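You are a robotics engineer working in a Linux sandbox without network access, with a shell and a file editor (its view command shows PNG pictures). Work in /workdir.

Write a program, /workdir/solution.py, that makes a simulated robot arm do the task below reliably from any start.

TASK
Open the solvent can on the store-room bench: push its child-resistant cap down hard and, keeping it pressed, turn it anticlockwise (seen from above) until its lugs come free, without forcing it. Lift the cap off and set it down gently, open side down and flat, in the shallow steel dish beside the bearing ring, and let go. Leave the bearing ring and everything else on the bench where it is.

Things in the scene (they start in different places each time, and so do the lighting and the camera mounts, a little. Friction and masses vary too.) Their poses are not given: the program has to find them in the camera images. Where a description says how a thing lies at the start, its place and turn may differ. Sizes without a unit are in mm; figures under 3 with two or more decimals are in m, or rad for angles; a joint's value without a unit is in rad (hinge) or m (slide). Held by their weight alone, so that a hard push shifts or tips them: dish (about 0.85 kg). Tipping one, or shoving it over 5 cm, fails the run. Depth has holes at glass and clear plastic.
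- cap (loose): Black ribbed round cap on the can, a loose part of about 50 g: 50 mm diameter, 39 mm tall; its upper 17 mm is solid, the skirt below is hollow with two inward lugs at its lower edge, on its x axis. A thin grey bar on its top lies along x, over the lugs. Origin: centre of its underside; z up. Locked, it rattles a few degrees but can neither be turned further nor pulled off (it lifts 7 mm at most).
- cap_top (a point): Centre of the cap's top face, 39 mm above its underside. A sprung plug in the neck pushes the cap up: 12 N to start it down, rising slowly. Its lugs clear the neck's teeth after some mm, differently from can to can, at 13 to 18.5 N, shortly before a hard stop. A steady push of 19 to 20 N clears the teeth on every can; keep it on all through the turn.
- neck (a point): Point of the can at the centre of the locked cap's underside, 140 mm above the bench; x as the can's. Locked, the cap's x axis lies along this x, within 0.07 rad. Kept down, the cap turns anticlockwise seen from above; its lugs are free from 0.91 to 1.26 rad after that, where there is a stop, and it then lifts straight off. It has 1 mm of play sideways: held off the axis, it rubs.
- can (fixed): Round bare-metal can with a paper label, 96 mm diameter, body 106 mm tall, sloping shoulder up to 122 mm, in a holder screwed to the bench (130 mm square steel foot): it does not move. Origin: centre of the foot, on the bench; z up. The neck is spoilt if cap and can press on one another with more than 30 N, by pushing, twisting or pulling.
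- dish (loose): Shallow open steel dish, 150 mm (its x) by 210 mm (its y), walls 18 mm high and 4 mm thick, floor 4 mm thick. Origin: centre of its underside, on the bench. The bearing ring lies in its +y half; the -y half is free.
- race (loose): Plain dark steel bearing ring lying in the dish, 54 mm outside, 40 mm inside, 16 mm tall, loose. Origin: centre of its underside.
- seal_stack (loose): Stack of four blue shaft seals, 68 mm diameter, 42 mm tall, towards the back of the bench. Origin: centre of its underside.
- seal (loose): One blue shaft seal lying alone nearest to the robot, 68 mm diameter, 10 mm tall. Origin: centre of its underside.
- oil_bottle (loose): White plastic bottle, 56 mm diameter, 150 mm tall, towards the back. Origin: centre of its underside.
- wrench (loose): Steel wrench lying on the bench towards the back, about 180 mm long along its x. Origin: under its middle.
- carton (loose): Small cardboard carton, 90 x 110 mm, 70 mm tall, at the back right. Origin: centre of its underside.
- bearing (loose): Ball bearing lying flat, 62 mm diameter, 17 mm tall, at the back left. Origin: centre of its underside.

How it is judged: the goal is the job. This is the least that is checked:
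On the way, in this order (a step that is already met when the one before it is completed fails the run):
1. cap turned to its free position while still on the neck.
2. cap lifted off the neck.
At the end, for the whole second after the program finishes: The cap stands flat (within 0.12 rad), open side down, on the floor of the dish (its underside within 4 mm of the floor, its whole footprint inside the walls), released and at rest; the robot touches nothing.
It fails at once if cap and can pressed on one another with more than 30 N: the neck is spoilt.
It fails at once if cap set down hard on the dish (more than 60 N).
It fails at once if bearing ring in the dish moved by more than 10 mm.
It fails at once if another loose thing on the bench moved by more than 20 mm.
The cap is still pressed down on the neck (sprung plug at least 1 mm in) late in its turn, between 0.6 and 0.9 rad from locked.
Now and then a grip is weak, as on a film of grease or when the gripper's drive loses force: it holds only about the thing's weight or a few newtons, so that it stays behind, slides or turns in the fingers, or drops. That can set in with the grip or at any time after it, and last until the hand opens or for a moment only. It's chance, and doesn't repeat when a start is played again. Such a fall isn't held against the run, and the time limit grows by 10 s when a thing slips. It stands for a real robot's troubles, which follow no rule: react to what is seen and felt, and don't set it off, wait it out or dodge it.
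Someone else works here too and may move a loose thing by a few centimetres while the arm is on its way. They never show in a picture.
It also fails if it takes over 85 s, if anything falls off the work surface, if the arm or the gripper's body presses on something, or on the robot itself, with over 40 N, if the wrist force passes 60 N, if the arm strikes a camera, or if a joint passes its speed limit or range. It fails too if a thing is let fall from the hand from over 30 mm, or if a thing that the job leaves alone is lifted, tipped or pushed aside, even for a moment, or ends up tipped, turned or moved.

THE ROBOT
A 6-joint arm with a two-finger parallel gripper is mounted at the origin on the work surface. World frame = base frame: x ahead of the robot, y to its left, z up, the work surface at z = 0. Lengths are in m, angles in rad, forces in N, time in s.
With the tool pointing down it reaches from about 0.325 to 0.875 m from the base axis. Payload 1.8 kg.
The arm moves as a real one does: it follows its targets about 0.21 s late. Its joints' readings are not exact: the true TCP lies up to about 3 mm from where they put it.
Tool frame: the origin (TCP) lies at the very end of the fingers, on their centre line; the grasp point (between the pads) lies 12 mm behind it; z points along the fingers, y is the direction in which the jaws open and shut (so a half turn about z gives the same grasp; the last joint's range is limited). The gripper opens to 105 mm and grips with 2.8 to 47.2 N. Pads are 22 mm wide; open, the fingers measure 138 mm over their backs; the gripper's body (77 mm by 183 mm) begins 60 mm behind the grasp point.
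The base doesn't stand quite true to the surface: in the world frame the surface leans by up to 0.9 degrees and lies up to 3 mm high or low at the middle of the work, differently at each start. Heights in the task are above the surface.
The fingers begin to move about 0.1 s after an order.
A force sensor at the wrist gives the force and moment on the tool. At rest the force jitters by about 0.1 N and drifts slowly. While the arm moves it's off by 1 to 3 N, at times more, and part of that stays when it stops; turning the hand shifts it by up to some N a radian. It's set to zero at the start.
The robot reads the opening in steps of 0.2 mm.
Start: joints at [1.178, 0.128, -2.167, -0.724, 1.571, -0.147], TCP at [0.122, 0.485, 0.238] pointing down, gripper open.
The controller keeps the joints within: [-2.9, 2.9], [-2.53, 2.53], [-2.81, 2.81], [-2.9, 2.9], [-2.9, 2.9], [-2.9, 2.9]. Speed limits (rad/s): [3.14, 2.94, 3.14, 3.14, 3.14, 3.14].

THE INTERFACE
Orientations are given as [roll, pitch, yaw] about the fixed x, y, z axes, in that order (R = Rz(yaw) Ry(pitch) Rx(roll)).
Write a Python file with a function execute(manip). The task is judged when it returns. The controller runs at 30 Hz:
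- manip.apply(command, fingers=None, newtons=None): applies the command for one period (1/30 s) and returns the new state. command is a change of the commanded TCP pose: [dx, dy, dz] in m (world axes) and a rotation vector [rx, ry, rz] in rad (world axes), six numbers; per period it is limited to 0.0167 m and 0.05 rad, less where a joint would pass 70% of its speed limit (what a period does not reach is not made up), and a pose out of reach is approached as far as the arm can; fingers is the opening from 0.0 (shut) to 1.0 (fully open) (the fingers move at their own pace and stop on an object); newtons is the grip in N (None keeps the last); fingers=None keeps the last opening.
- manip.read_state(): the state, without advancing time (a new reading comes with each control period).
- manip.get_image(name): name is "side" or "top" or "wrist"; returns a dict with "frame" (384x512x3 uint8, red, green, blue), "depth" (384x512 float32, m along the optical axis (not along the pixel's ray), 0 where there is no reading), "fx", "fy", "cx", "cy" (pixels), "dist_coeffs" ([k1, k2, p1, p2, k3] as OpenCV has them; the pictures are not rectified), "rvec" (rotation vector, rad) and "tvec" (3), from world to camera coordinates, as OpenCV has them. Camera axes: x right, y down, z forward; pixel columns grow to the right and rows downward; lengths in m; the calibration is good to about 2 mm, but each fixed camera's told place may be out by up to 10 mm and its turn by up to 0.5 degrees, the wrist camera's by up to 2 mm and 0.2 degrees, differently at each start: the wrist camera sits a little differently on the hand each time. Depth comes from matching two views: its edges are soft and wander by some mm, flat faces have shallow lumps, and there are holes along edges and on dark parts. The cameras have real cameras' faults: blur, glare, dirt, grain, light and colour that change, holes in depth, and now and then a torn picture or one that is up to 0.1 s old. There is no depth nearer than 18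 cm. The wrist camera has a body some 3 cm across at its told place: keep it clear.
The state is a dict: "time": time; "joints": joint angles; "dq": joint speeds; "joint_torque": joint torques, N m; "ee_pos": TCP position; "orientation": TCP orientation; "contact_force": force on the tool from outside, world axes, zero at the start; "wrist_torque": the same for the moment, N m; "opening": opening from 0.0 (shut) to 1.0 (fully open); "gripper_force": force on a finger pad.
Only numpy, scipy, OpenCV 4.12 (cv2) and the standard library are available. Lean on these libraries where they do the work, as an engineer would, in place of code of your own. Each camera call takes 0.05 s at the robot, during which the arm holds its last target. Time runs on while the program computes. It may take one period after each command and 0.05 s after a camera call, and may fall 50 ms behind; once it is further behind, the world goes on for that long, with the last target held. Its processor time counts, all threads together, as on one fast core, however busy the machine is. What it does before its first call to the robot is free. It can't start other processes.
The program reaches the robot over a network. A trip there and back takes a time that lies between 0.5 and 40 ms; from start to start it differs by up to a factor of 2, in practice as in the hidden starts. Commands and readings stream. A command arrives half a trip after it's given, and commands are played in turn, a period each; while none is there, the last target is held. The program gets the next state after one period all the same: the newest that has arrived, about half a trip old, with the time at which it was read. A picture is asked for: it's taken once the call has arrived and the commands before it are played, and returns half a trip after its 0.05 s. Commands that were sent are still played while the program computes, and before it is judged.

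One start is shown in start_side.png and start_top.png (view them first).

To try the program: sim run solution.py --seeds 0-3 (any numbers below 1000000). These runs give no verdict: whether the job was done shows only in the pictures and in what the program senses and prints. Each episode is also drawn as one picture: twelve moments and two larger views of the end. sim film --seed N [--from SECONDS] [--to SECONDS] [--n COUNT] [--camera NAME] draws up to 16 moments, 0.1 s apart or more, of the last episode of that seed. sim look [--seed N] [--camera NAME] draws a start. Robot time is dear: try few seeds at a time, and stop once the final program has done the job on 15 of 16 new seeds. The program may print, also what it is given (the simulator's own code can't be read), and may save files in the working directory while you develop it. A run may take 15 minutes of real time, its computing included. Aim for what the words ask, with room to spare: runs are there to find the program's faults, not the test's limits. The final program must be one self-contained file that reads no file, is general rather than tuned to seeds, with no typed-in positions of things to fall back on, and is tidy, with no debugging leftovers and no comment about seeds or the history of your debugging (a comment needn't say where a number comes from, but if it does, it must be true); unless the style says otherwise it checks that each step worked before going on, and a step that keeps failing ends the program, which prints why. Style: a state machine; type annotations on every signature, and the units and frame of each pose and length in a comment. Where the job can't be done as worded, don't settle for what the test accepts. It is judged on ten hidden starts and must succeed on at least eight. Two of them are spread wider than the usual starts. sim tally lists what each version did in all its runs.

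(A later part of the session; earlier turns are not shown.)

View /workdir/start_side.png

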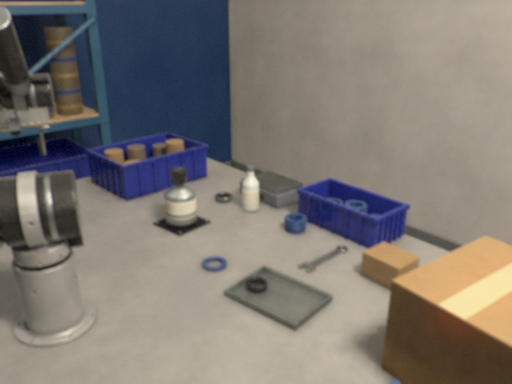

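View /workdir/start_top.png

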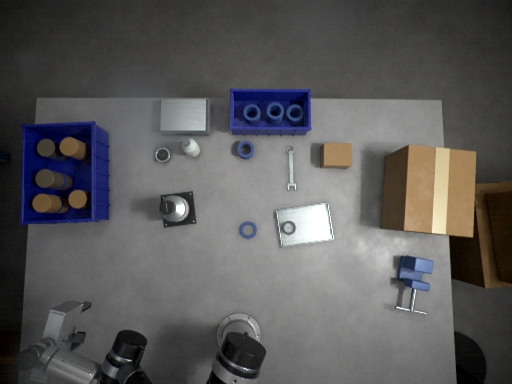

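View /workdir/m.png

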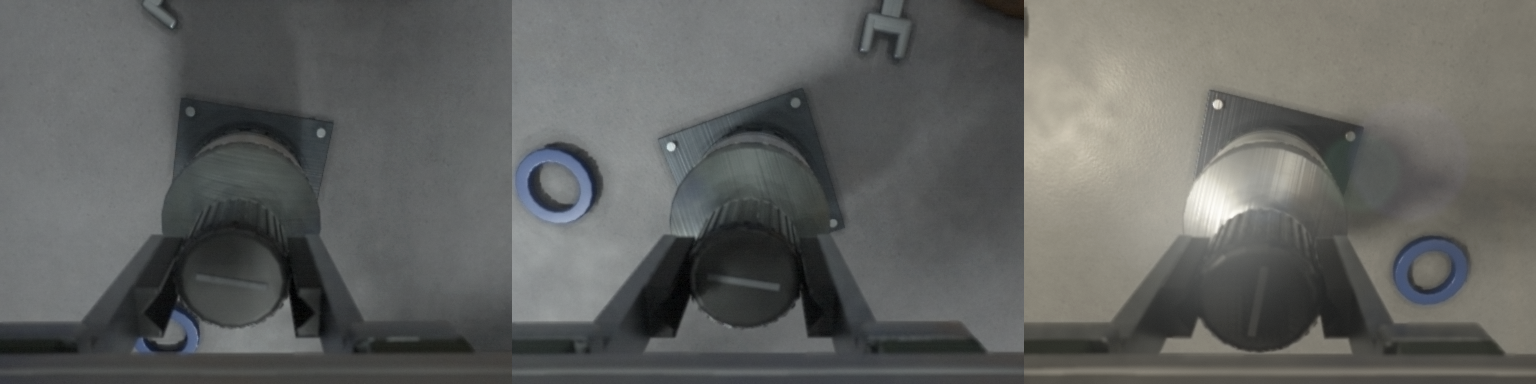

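```bash
cd /workdir; cat > kin.py <<'E'
import pickle,glob,numpy as np,cv2
from scipy.spatial.transform import Rotation as Ro
from scipy.optimize import least_squares
np.set_printoptions(suppress=True,linewidth=200,precision=4)
def plot(series,name,W=1500,H=220):
    out=[]
    for title,t,ys in series:
        im=np.full((H,W,3),255,np.uint8); ys=np.atleast_2d(ys); lo,hi=np.nanmin(ys),np.nanmax(ys)+1e-9
        X=lambda t:(50+(t-t0)/(t1-t0)*(W-60)); Y=lambda y:H-8-(y-lo)/(hi-lo)*(H-24); t0,t1=t[0],t[-1]
        for g in np.linspace(lo,hi,5): cv2.line(im,(50,int(Y(g))),(W,int(Y(g))),(225,)*3); cv2.putText(im,'%.2f'%g,(0,int(Y(g))),0,.4,(0,0,0))
        if lo<0<hi: cv2.line(im,(50,int(Y(0))),(W,int(Y(0))),(140,)*3)
        for g in range(int(t0)+1,int(t1)+1): cv2.line(im,(int(X(g)),0),(int(X(g)),H),(235,)*3); cv2.putText(im,str(g),(int(X(g)),H-2),0,.35,(0,0,0))
        for y,c in zip(ys,[(0,0,220),(0,160,0),(220,0,0),(0,0,0),(200,0,200),(0,170,220)]): cv2.polylines(im,[np.int32(np.c_[X(t),Y(y)])],False,c,1,cv2.LINE_AA)
        cv2.putText(im,title,(60,12),0,.5,(0,0,0)); out.append(im)
    cv2.imwrite(name,np.vstack(out))
if __name__=='__main__':
    S=[l[2] for f in glob.glob('d/ex2*') for l in pickle.load(open(f,'rb'))[0]][::5]
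    q=np.array([s['joints'] for s in S]);P=np.array([s['ee_pos'] for s in S]);R=Ro.from_euler('xyz',[s['orientation'] for s in S])
    c,s=np.cos(q[:,0]),np.sin(q[:,0]); r=P[:,0]*c+P[:,1]*s; l=-P[:,0]*s+P[:,1]*c
    print('lat',l.mean(),l.std(),'sum',(q[:,1]-q[:,2]+q[:,3]).mean(),(q[:,1]-q[:,2]+q[:,3]).std())
    a=q[:,1];b=q[:,1]-q[:,2];g=b+q[:,3]-np.pi/2
    for y,A in((r,np.c_[np.sin(a),np.sin(b),g,g*0+1]),(P[:,2],np.c_[np.cos(a),np.cos(b),g,g*0+1]),(l,np.c_[q[:,4]-np.pi/2,g*0+1])):
        x=np.linalg.lstsq(A,y,rcond=None)[0];print(x,(A@x-y).std())
    z=(Ro.from_euler('z',-q[:,0])*R).apply([0,0,1]);print(np.linalg.lstsq(np.c_[g,q[:,4]-np.pi/2,g*0+1],z,rcond=None)[0])
E
python3 kin.py
```

```text
lat 0.07375775692010506 0.0014405864891967389 sum 1.5726470474133853 0.006515396020011293
[ 0.3937  0.3212 -0.2169  0.2037] 4.476719100500609e-06
[ 0.3935  0.3212 -0.2032  0.061 ] 7.452697626883074e-06
[0.2162 0.0731] 6.506385565005565e-09
[[-1.     -0.      0.0048]
 [-0.      1.      0.0062]
 [-0.     -0.     -1.    ]]
```

```bash
cd /workdir; cat > k2.py <<'E'
from kin import *
def fk(q):
    a=q[1];b=q[1]-q[2];g=b+q[3]-np.pi/2;h=q[4]-np.pi/2
    r=.3937*np.sin(a)+.3212*np.sin(b)-.2169*g+.2037; z=.3935*np.cos(a)+.3212*np.cos(b)-.2032*g+.061; l=.2162*h+.0731
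    Z=Ro.from_euler('z',q[0]); return np.r_[Z.apply([r,l,z]),Z.apply([-g+.0048,h+.0062,-1])[:2]]
if __name__=='__main__':
  ser=[]
  for f in sorted(glob.glob('d/ex2*')):
    L=[l for l in pickle.load(open(f,'rb'))[0] if l[0]]
    q=np.array([l[2]['joints'] for l in L]);t=np.array([l[2]['time'] for l in L]);x0=fk(q[0])
    qc=np.array([least_squares(lambda x:fk(x)-x0-np.r_[l[1]-L[0][1],0,0],q[0,:5]).x for l in L])
    tq=np.array([l[2]['joint_torque'] for l in L])
    ser+=[('cmd mrad (r g b k m)',t,(qc-q[0,:5]).T*1e3),('meas',t,(q-q[0])[:,:5].T*1e3),('torque',t,(tq-tq[:9].mean(0)).T[:5])]
  plot(ser,'m.png')
E
python3 k2.py
```

View /workdir/m.png

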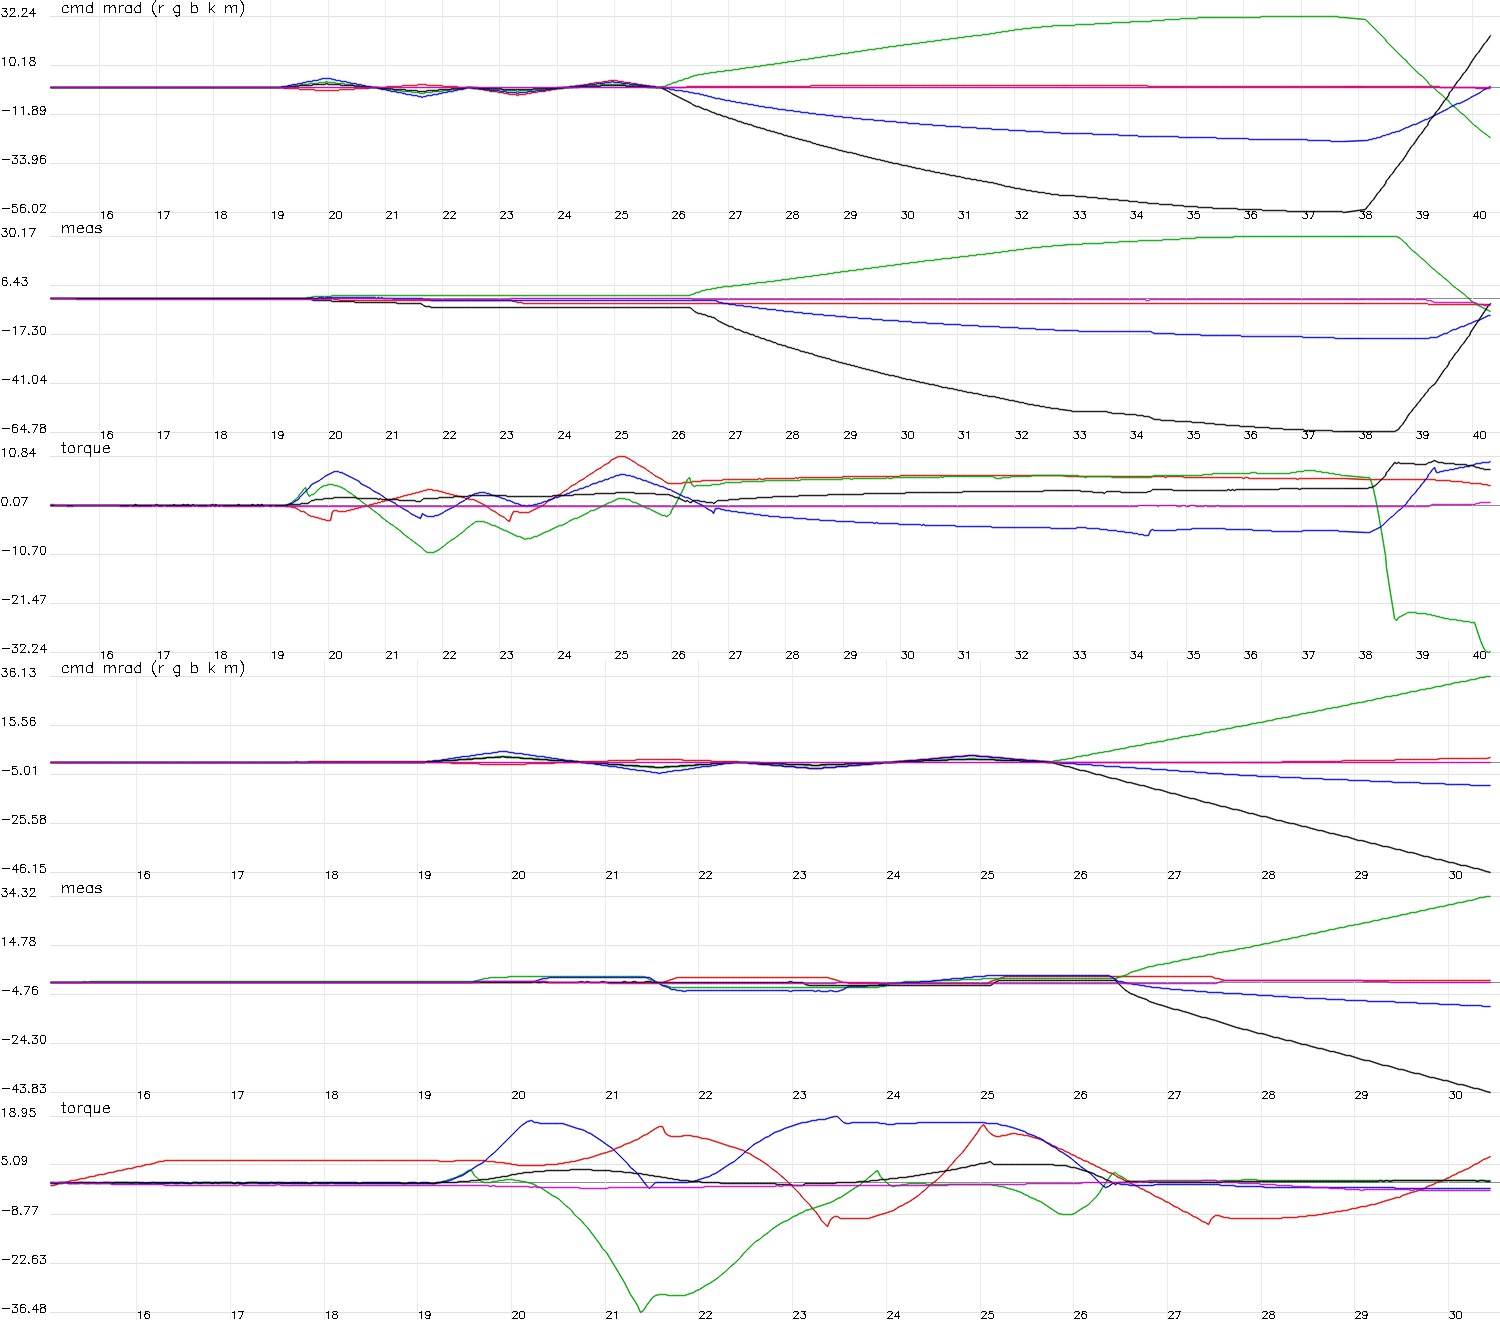

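```bash
cd /workdir; df -h . | tail -1; cat > p2.py <<'E'


# ---------------------------------------------------------------- the arm

class Abort(Exception):
    """The job cannot go on; the message says why."""


def ease(steps: int) -> Array:
    """Minimum-jerk progress, 0 to 1, after each of a number of periods."""
    u = np.arange(1, steps + 1) / steps
    return u ** 3 * (10 - 15 * u + 6 * u ** 2)


def bearing(point: Array) -> float:
    """World yaw (rad) of a world point (m) as seen from the base."""
    return float(np.arctan2(point[1], point[0]))


def to_polar(position: Array, rotation: Rotation) -> Array:
    """World TCP pose as radius (m), bearing (rad), z (m), yaw less bearing and xy lean (rad)."""
    lean = Rotation.align_vectors([rotation.apply([0, 0, 1])], [[0, 0, -1]])[0]
    yaw = bearing((lean.inv() * rotation).apply([1, 0, 0]))
    return np.r_[np.hypot(*position[:2]), bearing(position), position[2],
                 wrap(yaw - bearing(position)), lean.as_rotvec()[:2]]


def from_polar(polar: Array) -> tuple[Array, Rotation]:
    """Inverse of to_polar: world TCP position (m) and orientation."""
    radius, angle, z, yaw, *lean = polar
    return (np.r_[rot2(angle) @ [radius, 0], z],
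            Rotation.from_rotvec([*lean, 0]) * Rotation.from_euler("xyz", [np.pi, 0, yaw + angle]))


def clearance(points: Array, position: Array, rotation: Rotation, gap: float) -> float:
    """Least distance (m) from world points (m) to the hand at a world TCP pose, jaws `gap` (m) apart."""
    boxes = [([0, 0, -0.036], [0.012, gap / 2 + 0.017, 0.036]),        # fingers
             ([0, 0, -0.172], [0.039, 0.092, 0.100]),                  # body
             ([0.06, 0.008, -0.165], [0.035, 0.025, 0.030])]           # camera
    local = rotation.inv().apply(points - position)                    # boxes: centre, half size; m, tool frame
    return min(np.linalg.norm(np.maximum(np.abs(local - centre) - half, 0), axis=1).min(initial=1.0)
               for centre, half in boxes)


class Arm:
    """Motion, grip and force sensing on top of the robot's 30 Hz interface."""

    def __init__(self, manip: Any) -> None:
        self.manip = manip
        self.state = manip.read_state()
        self.target = self.position                # m, world: commanded TCP position
        self.target_rotation = self.rotation       # world: commanded TCP orientation
        self.force_zero = np.zeros(3)              # N, world axes
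        self.twist_zero = 0.0                      # N m about world z

    @property
    def position(self) -> Array:
        """TCP position, m, world."""
        return np.array(self.state["ee_pos"], float)

    @property
    def rotation(self) -> Rotation:
        """TCP orientation, world."""
        return Rotation.from_euler("xyz", self.state["orientation"])

    @property
    def yaw(self) -> float:
        """World yaw of the tool's x, rad."""
        return float(self.state["orientation"][2])

    @property
    def force(self) -> Array:
        """Force on the tool since the last tare, N, world axes."""
        return self.state["contact_force"] - self.force_zero

    @property
    def twist(self) -> float:
        """Moment on the tool about world z since the last tare, N m."""
        return self.state["wrist_torque"][2] - self.twist_zero

    @property
    def gap(self) -> float:
        """Distance between the pads, m."""
        return self.state["opening"] * FULL_OPENING

    def step(self, shift: Array = np.zeros(3), turn: Array = np.zeros(3)) -> None:
        """One period: change the target by a shift (m) and a rotation vector (rad), world axes."""
        self.state = self.manip.apply(np.r_[shift, turn])
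        self.target = self.target + shift
        self.target_rotation = Rotation.from_rotvec(turn) * self.target_rotation

    def aim(self, position: Array, rotation: Rotation) -> None:
        """One period: set the target to a nearby world TCP pose (m)."""
        self.step(position - self.target, (rotation * self.target_rotation.inv()).as_rotvec())

    def halt(self) -> None:
        """Take back whatever part of the command the arm has not followed."""
        self.aim(self.position, self.rotation)

    def wait(self, seconds: float) -> None:
        for _ in range(round(seconds / PERIOD)):
            self.step()

    def tare(self) -> None:
        readings = []
        for _ in range(6):
            self.step()
            readings.append(np.r_[self.state["contact_force"], self.state["wrist_torque"][2]])
        mean = np.mean(readings, axis=0)
        self.force_zero, self.twist_zero = mean[:3], mean[3]

    def jaws(self, gap: float, newtons: float) -> None:
        """Order a distance between the pads (m) and a grip (N)."""
        self.state = self.manip.apply(np.zeros(6), fingers=gap / FULL_OPENING, newtons=newtons)

    def open(self, gap: float) -> None:
        """Open the jaws to a gap (m)."""
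        self.jaws(gap, LIGHT_GRIP)
        for _ in range(60):
            self.step()
            if abs(self.gap - gap) < 0.003:
                return
        raise Abort("the jaws do not open")

    def move(self, position: Array, rotation: Rotation, speed: float = 0.25, settle: bool = True) -> bool:
        """Swing round the base to a world TCP pose (m) at a mean speed (m/s); False on a bump."""
        start, end = to_polar(self.target, self.target_rotation), to_polar(position, rotation)
        change = end - start
        seconds = max(np.linalg.norm(position - self.target) / speed, np.linalg.norm(change[3:]) / 0.8,
                      np.linalg.norm(np.r_[change[1] + change[3], change[4:]]) / 0.75, 0.5)
        before = self.force
        for progress in ease(round(seconds / PERIOD)):
            self.aim(*from_polar(start + progress * change))
            if np.linalg.norm(self.force - before) > BUMP:
                self.halt()
                self.settle()
                return False
        if settle:
            self.settle()
        return True

    def go(self, position: Array, rotation: Rotation, speed: float = 0.25, settle: bool = True) -> None:
        """As move, on a way that has to be free."""
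        if not self.move(position, rotation, speed, settle):
            raise Abort("the hand ran into something")

    def settle(self) -> None:
        """Wait until the arm is at rest, and take that pose for its target."""
        self.wait(0.4)
        for _ in range(20):
            if np.abs(self.state["dq"]).max() < 0.006:                 # rad/s
                break
            self.step()
        self.target, self.target_rotation = self.position, self.rotation

    def comply(self, climb: float, spin: float = 0.0) -> None:
        """One period along (m/s, up) and about (rad/s) the tool's axis, giving way to side forces."""
        axis = self.target_rotation.apply([0, 0, -1])
        side = self.force - axis * (self.force @ axis)
        load = np.linalg.norm(side)
        give = side / max(load, 1e-6) * np.clip(0.0006 * (load - 0.7), 0, 0.005)        # m/s
        climb /= 1 + (load / 4.0) ** 2
        self.step((give + climb * axis) * PERIOD, spin * axis * PERIOD)

    def push(self, newtons: float, spin: float = 0.0) -> None:
        """One period of pushing down with a force (N) while turning (rad/s, anticlockwise)."""
        self.comply(np.clip(0.0009 * (self.force[2] - newtons), -0.004, 0.008), spin)


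# ---------------------------------------------------------------- the job

class State(Enum):
    SURVEY = auto()
    FIND_DISH = auto()
    FIND_CAN = auto()
    CENTRE = auto()
    GRIP = auto()
    PRESS = auto()
    TURN = auto()
    LIFT = auto()
    CARRY = auto()
    SET_DOWN = auto()
    LET_GO = auto()
    INSPECT = auto()
    DONE = auto()


class Job:
    """The state machine: each state is a method that checks its work and names the next state."""

    def __init__(self, manip: Any) -> None:
        self.manip = manip
        self.arm = Arm(manip)
        self.bench = Bench(np.zeros(3))
        self.trouble = ""

    def run(self) -> None:
        state = State.SURVEY
        visits = dict.fromkeys(State, 0)
        while state is not State.DONE:
            visits[state] += 1
            if visits[state] > 5:
                raise Abort(f"{state.name} keeps failing: {self.trouble}")
            print(f"{self.arm.state['time']:5.1f} s  {state.name}")
            state = getattr(self, state.name.lower())()

    def setback(self, why: str, then: State) -> State:
        self.trouble = why
        print(f"         {why}")
        return then

    def look_at(self, xy: Array, height: float, ahead: float, yaw: float) -> View:
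        place = xy - rot2(yaw) @ [ahead, 0]
        place *= np.clip(np.hypot(*place), REACH[0] + 0.02, REACH[1] - 0.05) / np.hypot(*place)
        self.arm.go(self.bench.point(place, height), self.bench.tool_down(yaw))
        return View(self.manip, "wrist")

    def holding(self) -> bool:
        return abs(self.arm.gap - 2 * CAP_RADIUS) < 0.005

    def firm(self) -> bool:
        return self.holding() and self.arm.state["gripper_force"] > 0.6 * FIRM_GRIP

    def survey(self) -> State:
        self.top = View(self.manip, "top")
        self.can_guesses = guess_cans(self.top)
        self.dish_guesses = guess_dishes([self.top, View(self.manip, "side")])
        self.arm.go(self.bench.point(self.arm.position, 0.27), self.arm.rotation, settle=False)
        return State.FIND_DISH

    def find_dish(self) -> State:
        for guess in self.dish_guesses:
            view = self.look_at(guess, 0.26, 0.02, bearing(guess))
            self.dish = find_dish(view, guess, None)
            if self.dish is not None:
                self.bench, self.dish_view = view.bench, view
                return State.FIND_CAN
        return self.setback("no dish in sight", State.SURVEY)

    def find_can(self) -> State:
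        for guess in self.can_guesses:
            view = self.look_at(guess, 0.245, 0.0, bearing(guess) + 0.7)
            top = find_cap_top(view, guess, NECK_HEIGHT + CAP_HEIGHT)
            if top is not None:
                self.cap_top = top
                self.locked_yaw = find_bar(view, top)
                return State.CENTRE
        return self.setback("no can in sight", State.SURVEY)

    def centre(self) -> State:
        arm = self.arm
        arm.tare()
        first_yaw, first_zero = arm.yaw, arm.force_zero
        view = self.look_at(self.cap_top[:2], 0.245, 0.0, first_yaw - 1.3)
        top = find_cap_top(view, self.cap_top, NECK_HEIGHT + CAP_HEIGHT)
        if top is None:
            return self.setback("lost sight of the cap", State.FIND_CAN)
        arm.tare()
        self.camera_error = np.linalg.solve(rot2(arm.yaw) - rot2(first_yaw), (top - self.cap_top)[:2])
        print("   err", self.camera_error.round(4), (arm.force_zero - first_zero).round(2), self.locked_yaw, find_bar(view, top), view.bench.height(top), view.bench.abc, self.bench.abc)
        self.cap_top = top - np.r_[rot2(arm.yaw) @ self.camera_error, 0]
        self.locked_yaw = find_bar(view, top)
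        self.turned = 0.0
        return State.GRIP

    def grip(self) -> State:
        arm, up = self.arm, self.bench.up
        down = self.bench.tool_down(arm.yaw)
        arm.go(self.cap_top - GRIP_DEPTH * up, down, 0.07)
        arm.tare()
        arm.jaws(0.0, LIGHT_GRIP)
        for _ in range(45):
            arm.comply(0.0)
            if self.holding() and arm.state["gripper_force"] > 0.5 * LIGHT_GRIP and np.linalg.norm(arm.force[:2]) < 2:
                break
        for newtons in np.linspace(LIGHT_GRIP, FIRM_GRIP, 6):
            arm.jaws(0.0, newtons)
            arm.comply(0.0)
        arm.wait(0.2)
        self.seat = arm.position
        if not self.firm():
            return self.setback("the grip is weak", State.LET_GO)
        return State.LIFT if self.turned > FREE_TURN - 0.06 else State.PRESS

    def press(self) -> State:
        arm = self.arm
        steady = 0
        for _ in range(round(12 / PERIOD)):
            arm.push(PUSH)
            travel = self.seat[2] - arm.position[2]
            if not self.firm() or travel > 0.014 or (travel > 0.004 and arm.force[2] < 7):
                return self.setback("the fingers slid down the cap", State.LET_GO)
            steady = steady + 1 if arm.force[2] > PUSH - 0.6 else 0
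            if steady >= 4:
                return State.TURN
        return self.setback("the push did not build up", State.LET_GO)

    def read_turn(self, view: View, top: Array) -> None:
        bar = find_bar(view, top)
        print("   turned", self.turned, bar and wrap(bar - self.locked_yaw - 0.5, np.pi) + 0.5)
        if bar is not None and self.locked_yaw is not None:
            self.turned = wrap(bar - self.locked_yaw - FREE_TURN / 2, np.pi) + FREE_TURN / 2

    def turn(self) -> State:
        arm = self.arm
        start_yaw, start_turn = arm.yaw, self.turned
        left, spin, rest = FREE_TURN - self.turned, 0.0, 0
        for _ in range(round(10 / PERIOD)):
            wanted = np.clip(3 * left, -0.35, 0.35) if abs(arm.force[2] - PUSH) < 3 else 0.0
            spin = min(wanted, spin + 0.5 * PERIOD)
            arm.push(PUSH, spin)
            left -= spin * PERIOD
            self.turned = start_turn + wrap(arm.yaw - start_yaw)
            if not self.firm() or arm.force[2] < 11:
                return self.setback("the cap slipped in the turn", State.LET_GO)
            if abs(arm.twist) > 0.22:
                return self.setback("the cap resists the turn", State.LET_GO)
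            if abs(self.turned - FREE_TURN) < 0.015:
                break
        self.read_turn(View(self.manip, "wrist"), arm.position + GRIP_DEPTH * self.bench.up)
        if abs(self.turned - FREE_TURN) > 0.06:
            return self.setback("the cap did not follow the hand", State.LET_GO)
        return State.LIFT

    def lift(self) -> State:
        arm = self.arm
        arm.halt()
        for _ in range(round(15 / PERIOD)):
            rise = arm.position[2] - self.seat[2]
            if rise > 0.026:
                break
            arm.comply(0.005 if rise < 0.003 else 0.012)
            if arm.force[2] < -7:
                return self.setback("the cap is caught on the neck", State.LET_GO)
            if not self.firm() and rise < 0.012:
                return self.setback("the grip went weak on the neck", State.LET_GO)
        else:
            return self.setback("the cap rubs on the neck", State.LET_GO)
        arm.go(self.seat + 0.06 * self.bench.up, arm.target_rotation, 0.05, settle=False)
        return State.CARRY

    def carry(self) -> State:
        arm = self.arm
        spot = self.dish.spot
        points = np.vstack([v.points[(v.heights > 0.035) & (v.heights < 0.22)] for v in (self.top, self.dish_view)])
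        points = points[np.linalg.norm(points[:, :2] - spot, axis=1) < 0.2][::3]
        low = self.bench.point(spot, DISH_FLOOR + CAP_HEIGHT - GRIP_DEPTH)
        yaw = max(bearing(spot) + np.linspace(-1.6, 1.6, 17), key=lambda y: min(
            clearance(points, low, self.bench.tool_down(y), 0.07), 0.04) - 0.005 * abs(wrap(y - self.dish.yaw - 0.3)))
        down = self.bench.tool_down(yaw)
        arm.go(self.bench.point(spot, 0.215), down, 0.2, settle=False)
        for height in (0.09,):
            arm.go(self.bench.point(self.dish.spot, height), down, 0.12)
            view = View(self.manip, "wrist")
            dish = find_dish(view, self.dish.centre, self.dish)
            print("   dish", self.dish, dish)
            if dish is not None:
                self.dish, self.bench = dish, view.bench
        if not self.holding():
            raise Abort("dropped")
        return State.SET_DOWN

    def set_down(self) -> State:
        arm = self.arm
        rest = self.bench.point(self.dish.spot, DISH_FLOOR + CAP_HEIGHT - GRIP_DEPTH)
        arm.go(rest + [0, 0, 0.028], arm.target_rotation, 0.06)
        arm.tare()
        while arm.force[2] < 2.5:
            above = arm.position[2] - rest[2]
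            if above < -0.009:
                raise Abort("no floor")
            arm.step(np.array([0, 0, -(0.015 if above > 0.008 else 0.005) * PERIOD]))
        print("   above", above)
        arm.halt()
        arm.wait(0.2)
        arm.open(0.072)
        arm.go(rest + [0, 0, 0.05], arm.target_rotation, 0.06, settle=False)
        return State.INSPECT

    def let_go(self) -> State:
        arm = self.arm
        arm.halt()
        for _ in range(round(6 / PERIOD)):
            if arm.force[2] < 4:
                break
            arm.comply(0.005)
        arm.open(0.09)
        view = self.look_at(arm.position[:2], 0.23, 0.0, arm.yaw)
        top = find_cap_top(view, self.cap_top, NECK_HEIGHT + CAP_HEIGHT)
        if top is None:
            raise Abort("cap gone")
        self.read_turn(view, top)
        return State.GRIP

    def inspect(self) -> State:
        view = self.look_at(self.dish.spot, 0.2, 0.0, self.arm.yaw)
        top = find_cap_top(view, self.dish.spot, DISH_FLOOR + CAP_HEIGHT)
        dish = find_dish(view, self.dish.centre, self.dish)
        print("   end", dish.local(top), view.bench.height(top), dish)
        return State.DONE


def execute(manip: Any) -> None:
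    cv2.setNumThreads(1)
    try:
        Job(manip).run()
        print("Done: the cap stands in the dish.")
    except Abort as reason:
        print(f"Stopped: {reason}.")

LIGHT_GRIP=5.0; FIRM_GRIP=45.0; BUMP=15.0; GRIP_DEPTH=0.025; FREE_TURN=1.085; PUSH=19.5
E
cat > harness.py <<'E'

_exec=execute
def execute(m):
    import pickle,traceback,builtins
    L=[];I=[];T=[]
    class P:
        def read_state(s): return m.read_state()
        def get_image(s,n):
            i=m.get_image(n); I.append((L[-1][1]['time'] if L else 0,n,i)); return i
        def apply(s,c,fingers=None,newtons=None):
            if 'FAULT' in globals(): c,fingers,newtons=FAULT(L,T,c,fingers,newtons)
            r=m.apply(c,fingers=fingers,newtons=newtons); L.append((c,r)); return r
    def pr(*a): T.append((L[-1][1]['time'] if L else 0,' '.join(map(str,a))))
    globals()['print']=pr
    try: _exec(P())
    except Exception: pr(traceback.format_exc())
    key='%06d'%(int(abs(I[0][2]['tvec'][0])*1e8)%1000000)
    builtins.print('KEY',key,' | '.join(' '.join(t.split()) for _,t in T))
    pickle.dump((L,I,T),open(f'd/k{key}.pkl','wb'))
E
cat > run.sh <<'E'
#!/bin/bash
# usage: run.sh seeds files...
s=$1; shift; cat "$@" harness.py > dev.py; sim run dev.py --seeds $s > last.txt; grep -v -e printed: -e drawn last.txt | sed 's/peaks.*limit)://'
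awk '/^seed [0-9]+:/{s=$2+0} /KEY/{system("mv d/k"$2".pkl d/s"s".pkl")}' last.txt
E
chmod +x run.sh; cat > pl.py <<'E'
from kin import *
import sys
ser=[]
for s in sys.argv[1:]:
    L,I,T=pickle.load(open(f'd/s{s}.pkl','rb'))
    t0=[t for t,x in T if 'GRIP' in x][0]+1.5; t1=([t for t,x in T if 'CARRY' in x]+[99])[0]
    C=np.cumsum([l[0][:3] for l in L],0); t=np.array([l[1]['time'] for l in L]); k=(t>t0)&(t<t1-.5)
    g=lambda n:np.array([l[1][n] for l in L])[k]
    P=g('ee_pos'); R=Ro.from_euler('z',-np.arctan2(P[0,1],P[0,0])+.15); F=g('contact_force'); F=R.apply(F-F[5:12].mean(0))
    ser+=[(s+' F rad,tan,z; twist*50; pad/5',t[k],np.vstack([F.T,g('wrist_torque')[:,2]*50,g('gripper_force')/5])),('pos mm; cmd',t[k],np.clip(np.vstack([R.apply(P-P[10]).T,R.apply(C[k]-C[k][10]).T])*1e3,-14,6))]
plot(ser,'m.png',H=190)
E
./run.sh 1-4 p1.py p2.py; python3 pl.py 1 2 3 4
```

View /workdir/m.png

```text
/dev/vda        252G  1.7G   80G   2% /
seed 1: ran (40.49 s, 0.33 s of it while the program computed)
   {'wrist_N': 24.26, 'joint_speed': 0.43}
    KEY 920858 0.0 s SURVEY | 1.2 s FIND_DISH | 3.2 s FIND_CAN | 5.9 s CENTRE | err [-0.0003 0.0015] [-0.53 0.73 0.07] 0.5235987755982988 0.5235987755982988 0.1787410824051554 [-0.01097497 0.00331453 0.0066721 ] [-0.01563712 0.00256054 0.00721152] | 9.2 s GRIP | 12.2 s PRESS | 15.9 s TURN | turned 1.0702536680600474 1.0821041362364845 | 20.1 s LIFT | 27.0 s CARRY | dish Dish(centre=array([0.51045464, 0.33651251]), yaw=np.float64(6.234875851047795)) Dish(centre=array([0.51123966, 0.33595957]), yaw=np.float64(6.234767218912151)) | 31.0 s SET_DOWN | above -0.0025178556989571554 | 37.4 s INSPECT | end [ 0.00040329 -0.04226831] 0.042749868484319095 Dish(centre=array([0.51123621, 0.33673591]), yaw=np.float64(6.234215003880906)) | Done: the cap stands in the dish.
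seed 2: ran (49.82 s, 0.3 s of it while the program computed)
   {'wrist_N': 22.6, 'joint_speed': 0.43}
    KEY 842023 0.0 s SURVEY | 1.2 s FIND_DISH | 5.0 s FIND_CAN | 7.8 s CENTRE | err [-0.0004 -0.0006] [-0.29 -0.11 -0.01] 2.6354471705114375 2.6354471705114375 0.17889606147578602 [ 0.00140145 0.01224689 -0.00203115] [ 0.00405014 0.01167185 -0.00281191] | 11.0 s GRIP | the grip is weak | 15.0 s LET_GO | turned 0.0 0.0 | 16.7 s GRIP | 19.8 s PRESS | 23.0 s TURN | turned 1.0704549434921615 1.0821041362364845 | 27.2 s LIFT | 36.5 s CARRY | dish Dish(centre=array([ 0.44817456, -0.30057075]), yaw=np.float64(6.05616900406778)) Dish(centre=array([ 0.44873669, -0.30220183]), yaw=np.float64(6.054353719992223)) | 40.7 s SET_DOWN | above -0.0014946303685603908 | 46.8 s INSPECT | end [ 0.0003238 -0.04369272] 0.04273564782363825 Dish(centre=array([ 0.4493789 , -0.30198804]), yaw=np.float64(6.054238740489516)) | Done: the cap stands in the dish.
seed 3: ran (54.94 s, 0.33 s of it while the program computed)
   {'wrist_N': 29.45, 'joint_speed': 0.44}
    KEY 911668 0.0 s SURVEY | 1.1 s FIND_DISH | 3.7 s FIND_CAN | 6.0 s CENTRE | err [ 0.0007 -0.0001] [-0.3 -0.22 -0.24] 0.08726646259971647 0.08726646259971647 0.1791754756863452 [ 0.01779072 0.00837695 -0.01088805] [ 0.01312313 0.00907378 -0.0105036 ] | 9.1 s GRIP | 12.1 s PRESS | 15.4 s TURN | turned 0.3445654915278791 0.36651914291880927 | the cap did not follow the hand | 25.4 s LET_GO | turned 0.36651914291880927 0.34906585039886595 | 29.1 s GRIP | 32.1 s PRESS | 34.4 s TURN | turned 1.0709943199734626 1.0821041362364845 | 37.4 s LIFT | 43.2 s CARRY | dish Dish(centre=array([0.51440918, 0.14010801]), yaw=np.float64(6.108609472884103)) Dish(centre=array([0.51454887, 0.13924965]), yaw=np.float64(6.107077685331975)) | 46.7 s SET_DOWN | above 0.0038629222457143703 | 51.9 s INSPECT | end [ 0.00061113 -0.04257445] 0.042755124502876864 Dish(centre=array([0.51436027, 0.1402428 ]), yaw=np.float64(6.108276823674335)) | Done: the cap stands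 in the dish.
seed 4: ran (67.67 s, 0.35 s of it while the program computed)
   {'wrist_N': 27.26, 'joint_speed': 0.52}
    KEY 292439 0.0 s SURVEY | 1.2 s FIND_DISH | 3.3 s FIND_CAN | 5.9 s CENTRE | err [ 0.0006 -0.0003] [0.51 0.1 0.13] 3.0543261909900767 3.0543261909900767 0.1796563148994729 [-0.00713693 0.00147028 0.00421477] [-0.0110416 0.00110032 0.00369914] | 9.2 s GRIP | 13.2 s PRESS | 17.9 s TURN | turned 0.49513342890311574 0.5759586531581284 | the cap did not follow the hand | 27.9 s LET_GO | turned 0.5759586531581284 0.5585053606381853 | 32.1 s GRIP | 35.1 s PRESS | 37.8 s TURN | the cap slipped in the turn | 38.2 s LET_GO | turned 0.5685864957964784 0.5759586531581284 | 39.9 s GRIP | 44.0 s PRESS | 47.2 s TURN | turned 1.0709763725678751 1.064650843716541 | 49.6 s LIFT | 56.1 s CARRY | dish Dish(centre=array([0.42272718, 0.18794386]), yaw=np.float64(0.22949955843494582)) Dish(centre=array([0.42315129, 0.18765976]), yaw=np.float64(0.2284328894126152)) | 59.9 s SET_DOWN | above 0.004703825156994714 | 64.6 s INSPECT | end [ 0.00110462 -0.04233519] 0.04289489544704961 Dish(centre=array([0.42306648, 0.18808693]), yaw=np.float64(0.2275144692494547)) | Done: the cap stands in the dish.
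4 run
```

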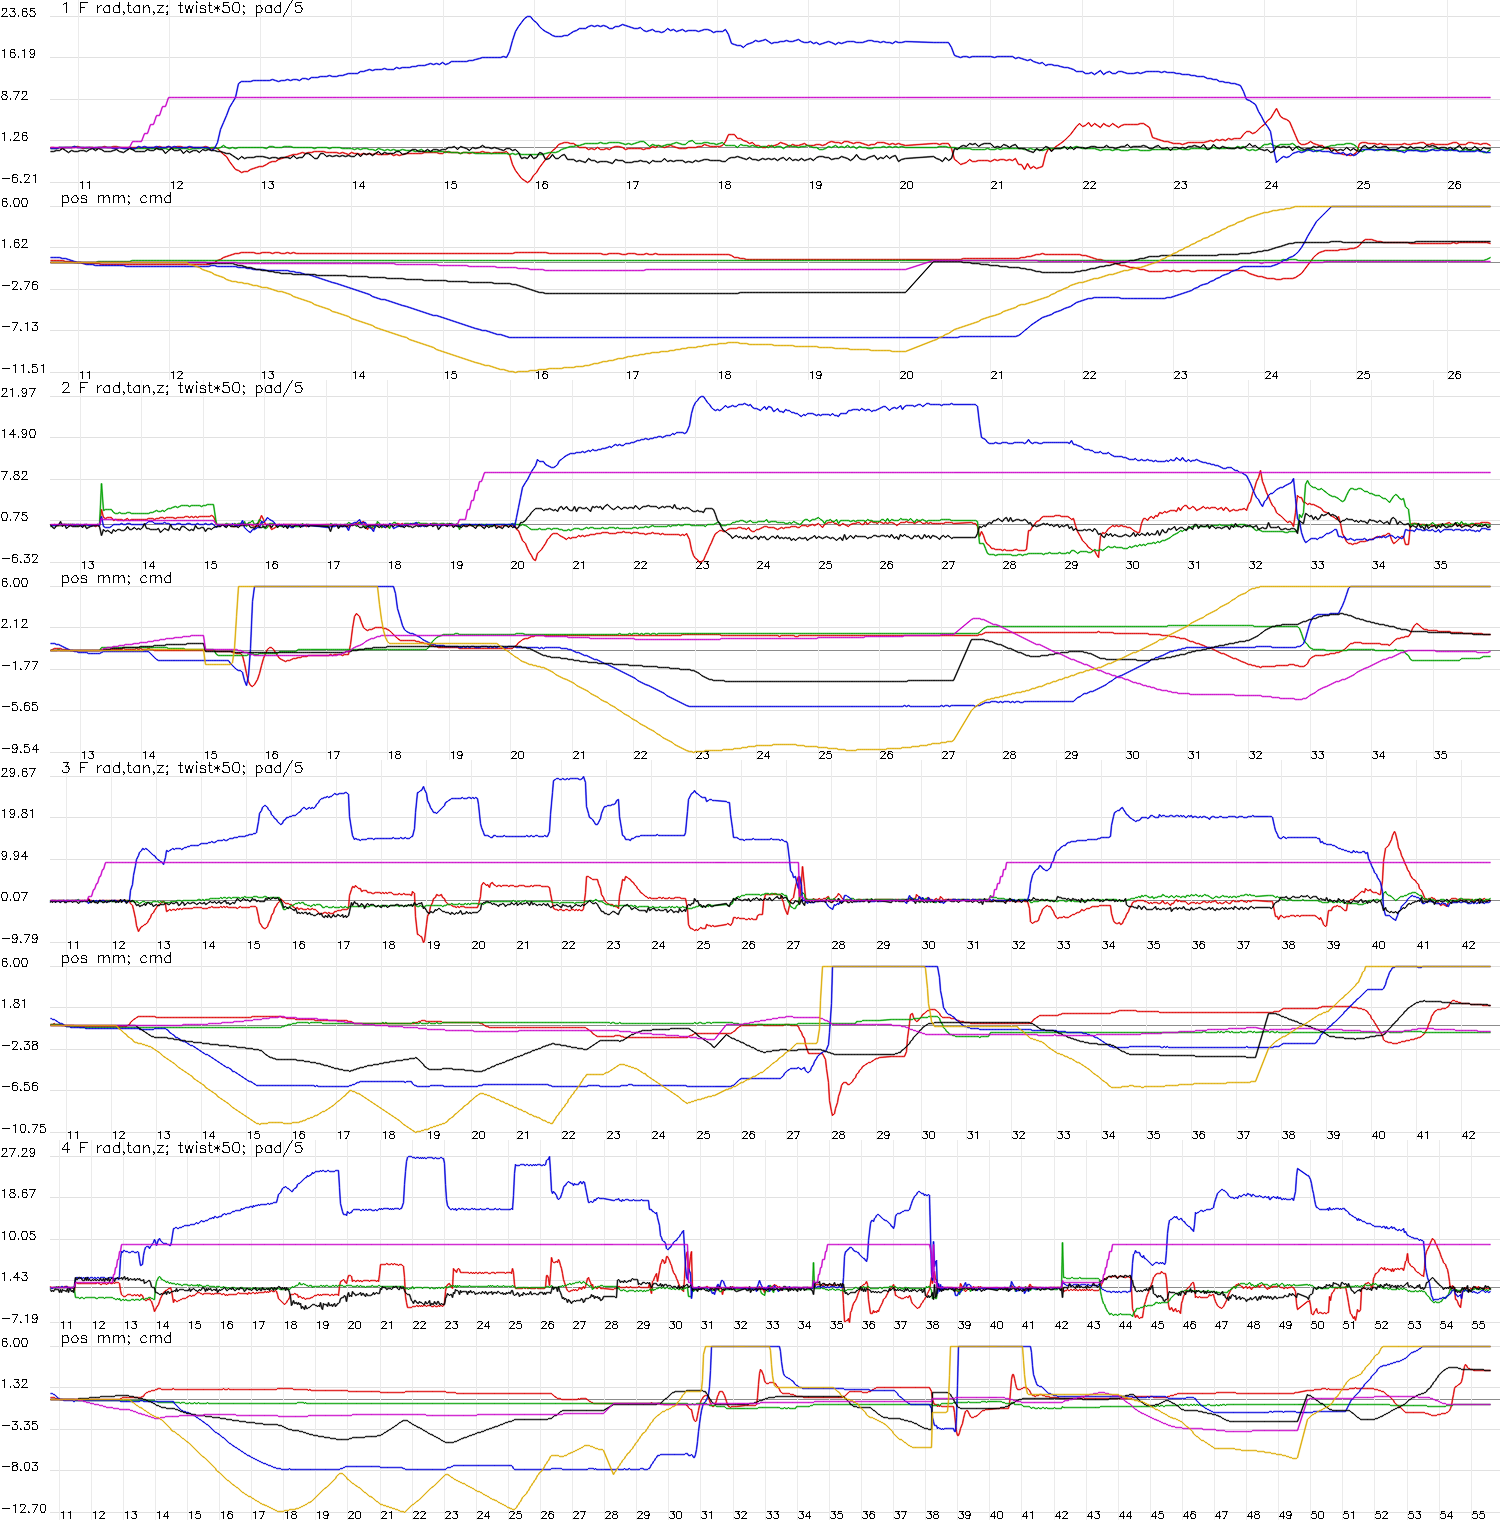

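```bash
cd /workdir; cat > k3.py <<'E'
from k2 import *
import sys
ser=[]
for a in sys.argv[1:]:
    s,t0,t1=a.split(':');L,I,T=pickle.load(open(f'd/s{s}.pkl','rb'))
    L=[l for l in L if float(t0)<l[1]['time']<float(t1)]
    g=lambda n:np.array([l[1][n] for l in L]); q=g('joints');t=g('time');x0=fk(q[0]);C=np.cumsum([l[0][:3] for l in L],0)
    R=Ro.from_euler('xyz',L[0][1]['orientation']);z0=R.apply([0,0,1]);Z=[]
    for l in L: R=Ro.from_rotvec(l[0][3:])*R;Z.append((R.apply([0,0,1])-z0)[:2])
    qc=np.array([least_squares(lambda x:fk(x)-x0-np.r_[c,z],q[0,:5]).x for c,z in zip(C,Z)])
    tq=g('joint_torque');F=Ro.from_euler('z',-q[0,0]).apply(g('contact_force'))
    k=np.argmax(F[:,2]>18.5)
    ser+=[(s+' F, yaw*10',t,np.vstack([F.T,(q[0,5]-q[:,5])*10])),('cmd-meas mrad (r g b k m)',t,(qc-q[:,:5]).T*1e3),('meas',t,np.clip((q-q[k])[:,:5].T*1e3,-3,3)),('torque',t,(tq-tq[:5].mean(0)).T[:5])]
plot(ser,'m.png',H=190)
E
python3 k3.py 3:11:23 4:12:23; cp m.png m0.png;  python3 k3.py 1:11.3:26 2:19:35
```

View /workdir/m0.png

View /workdir/m.png

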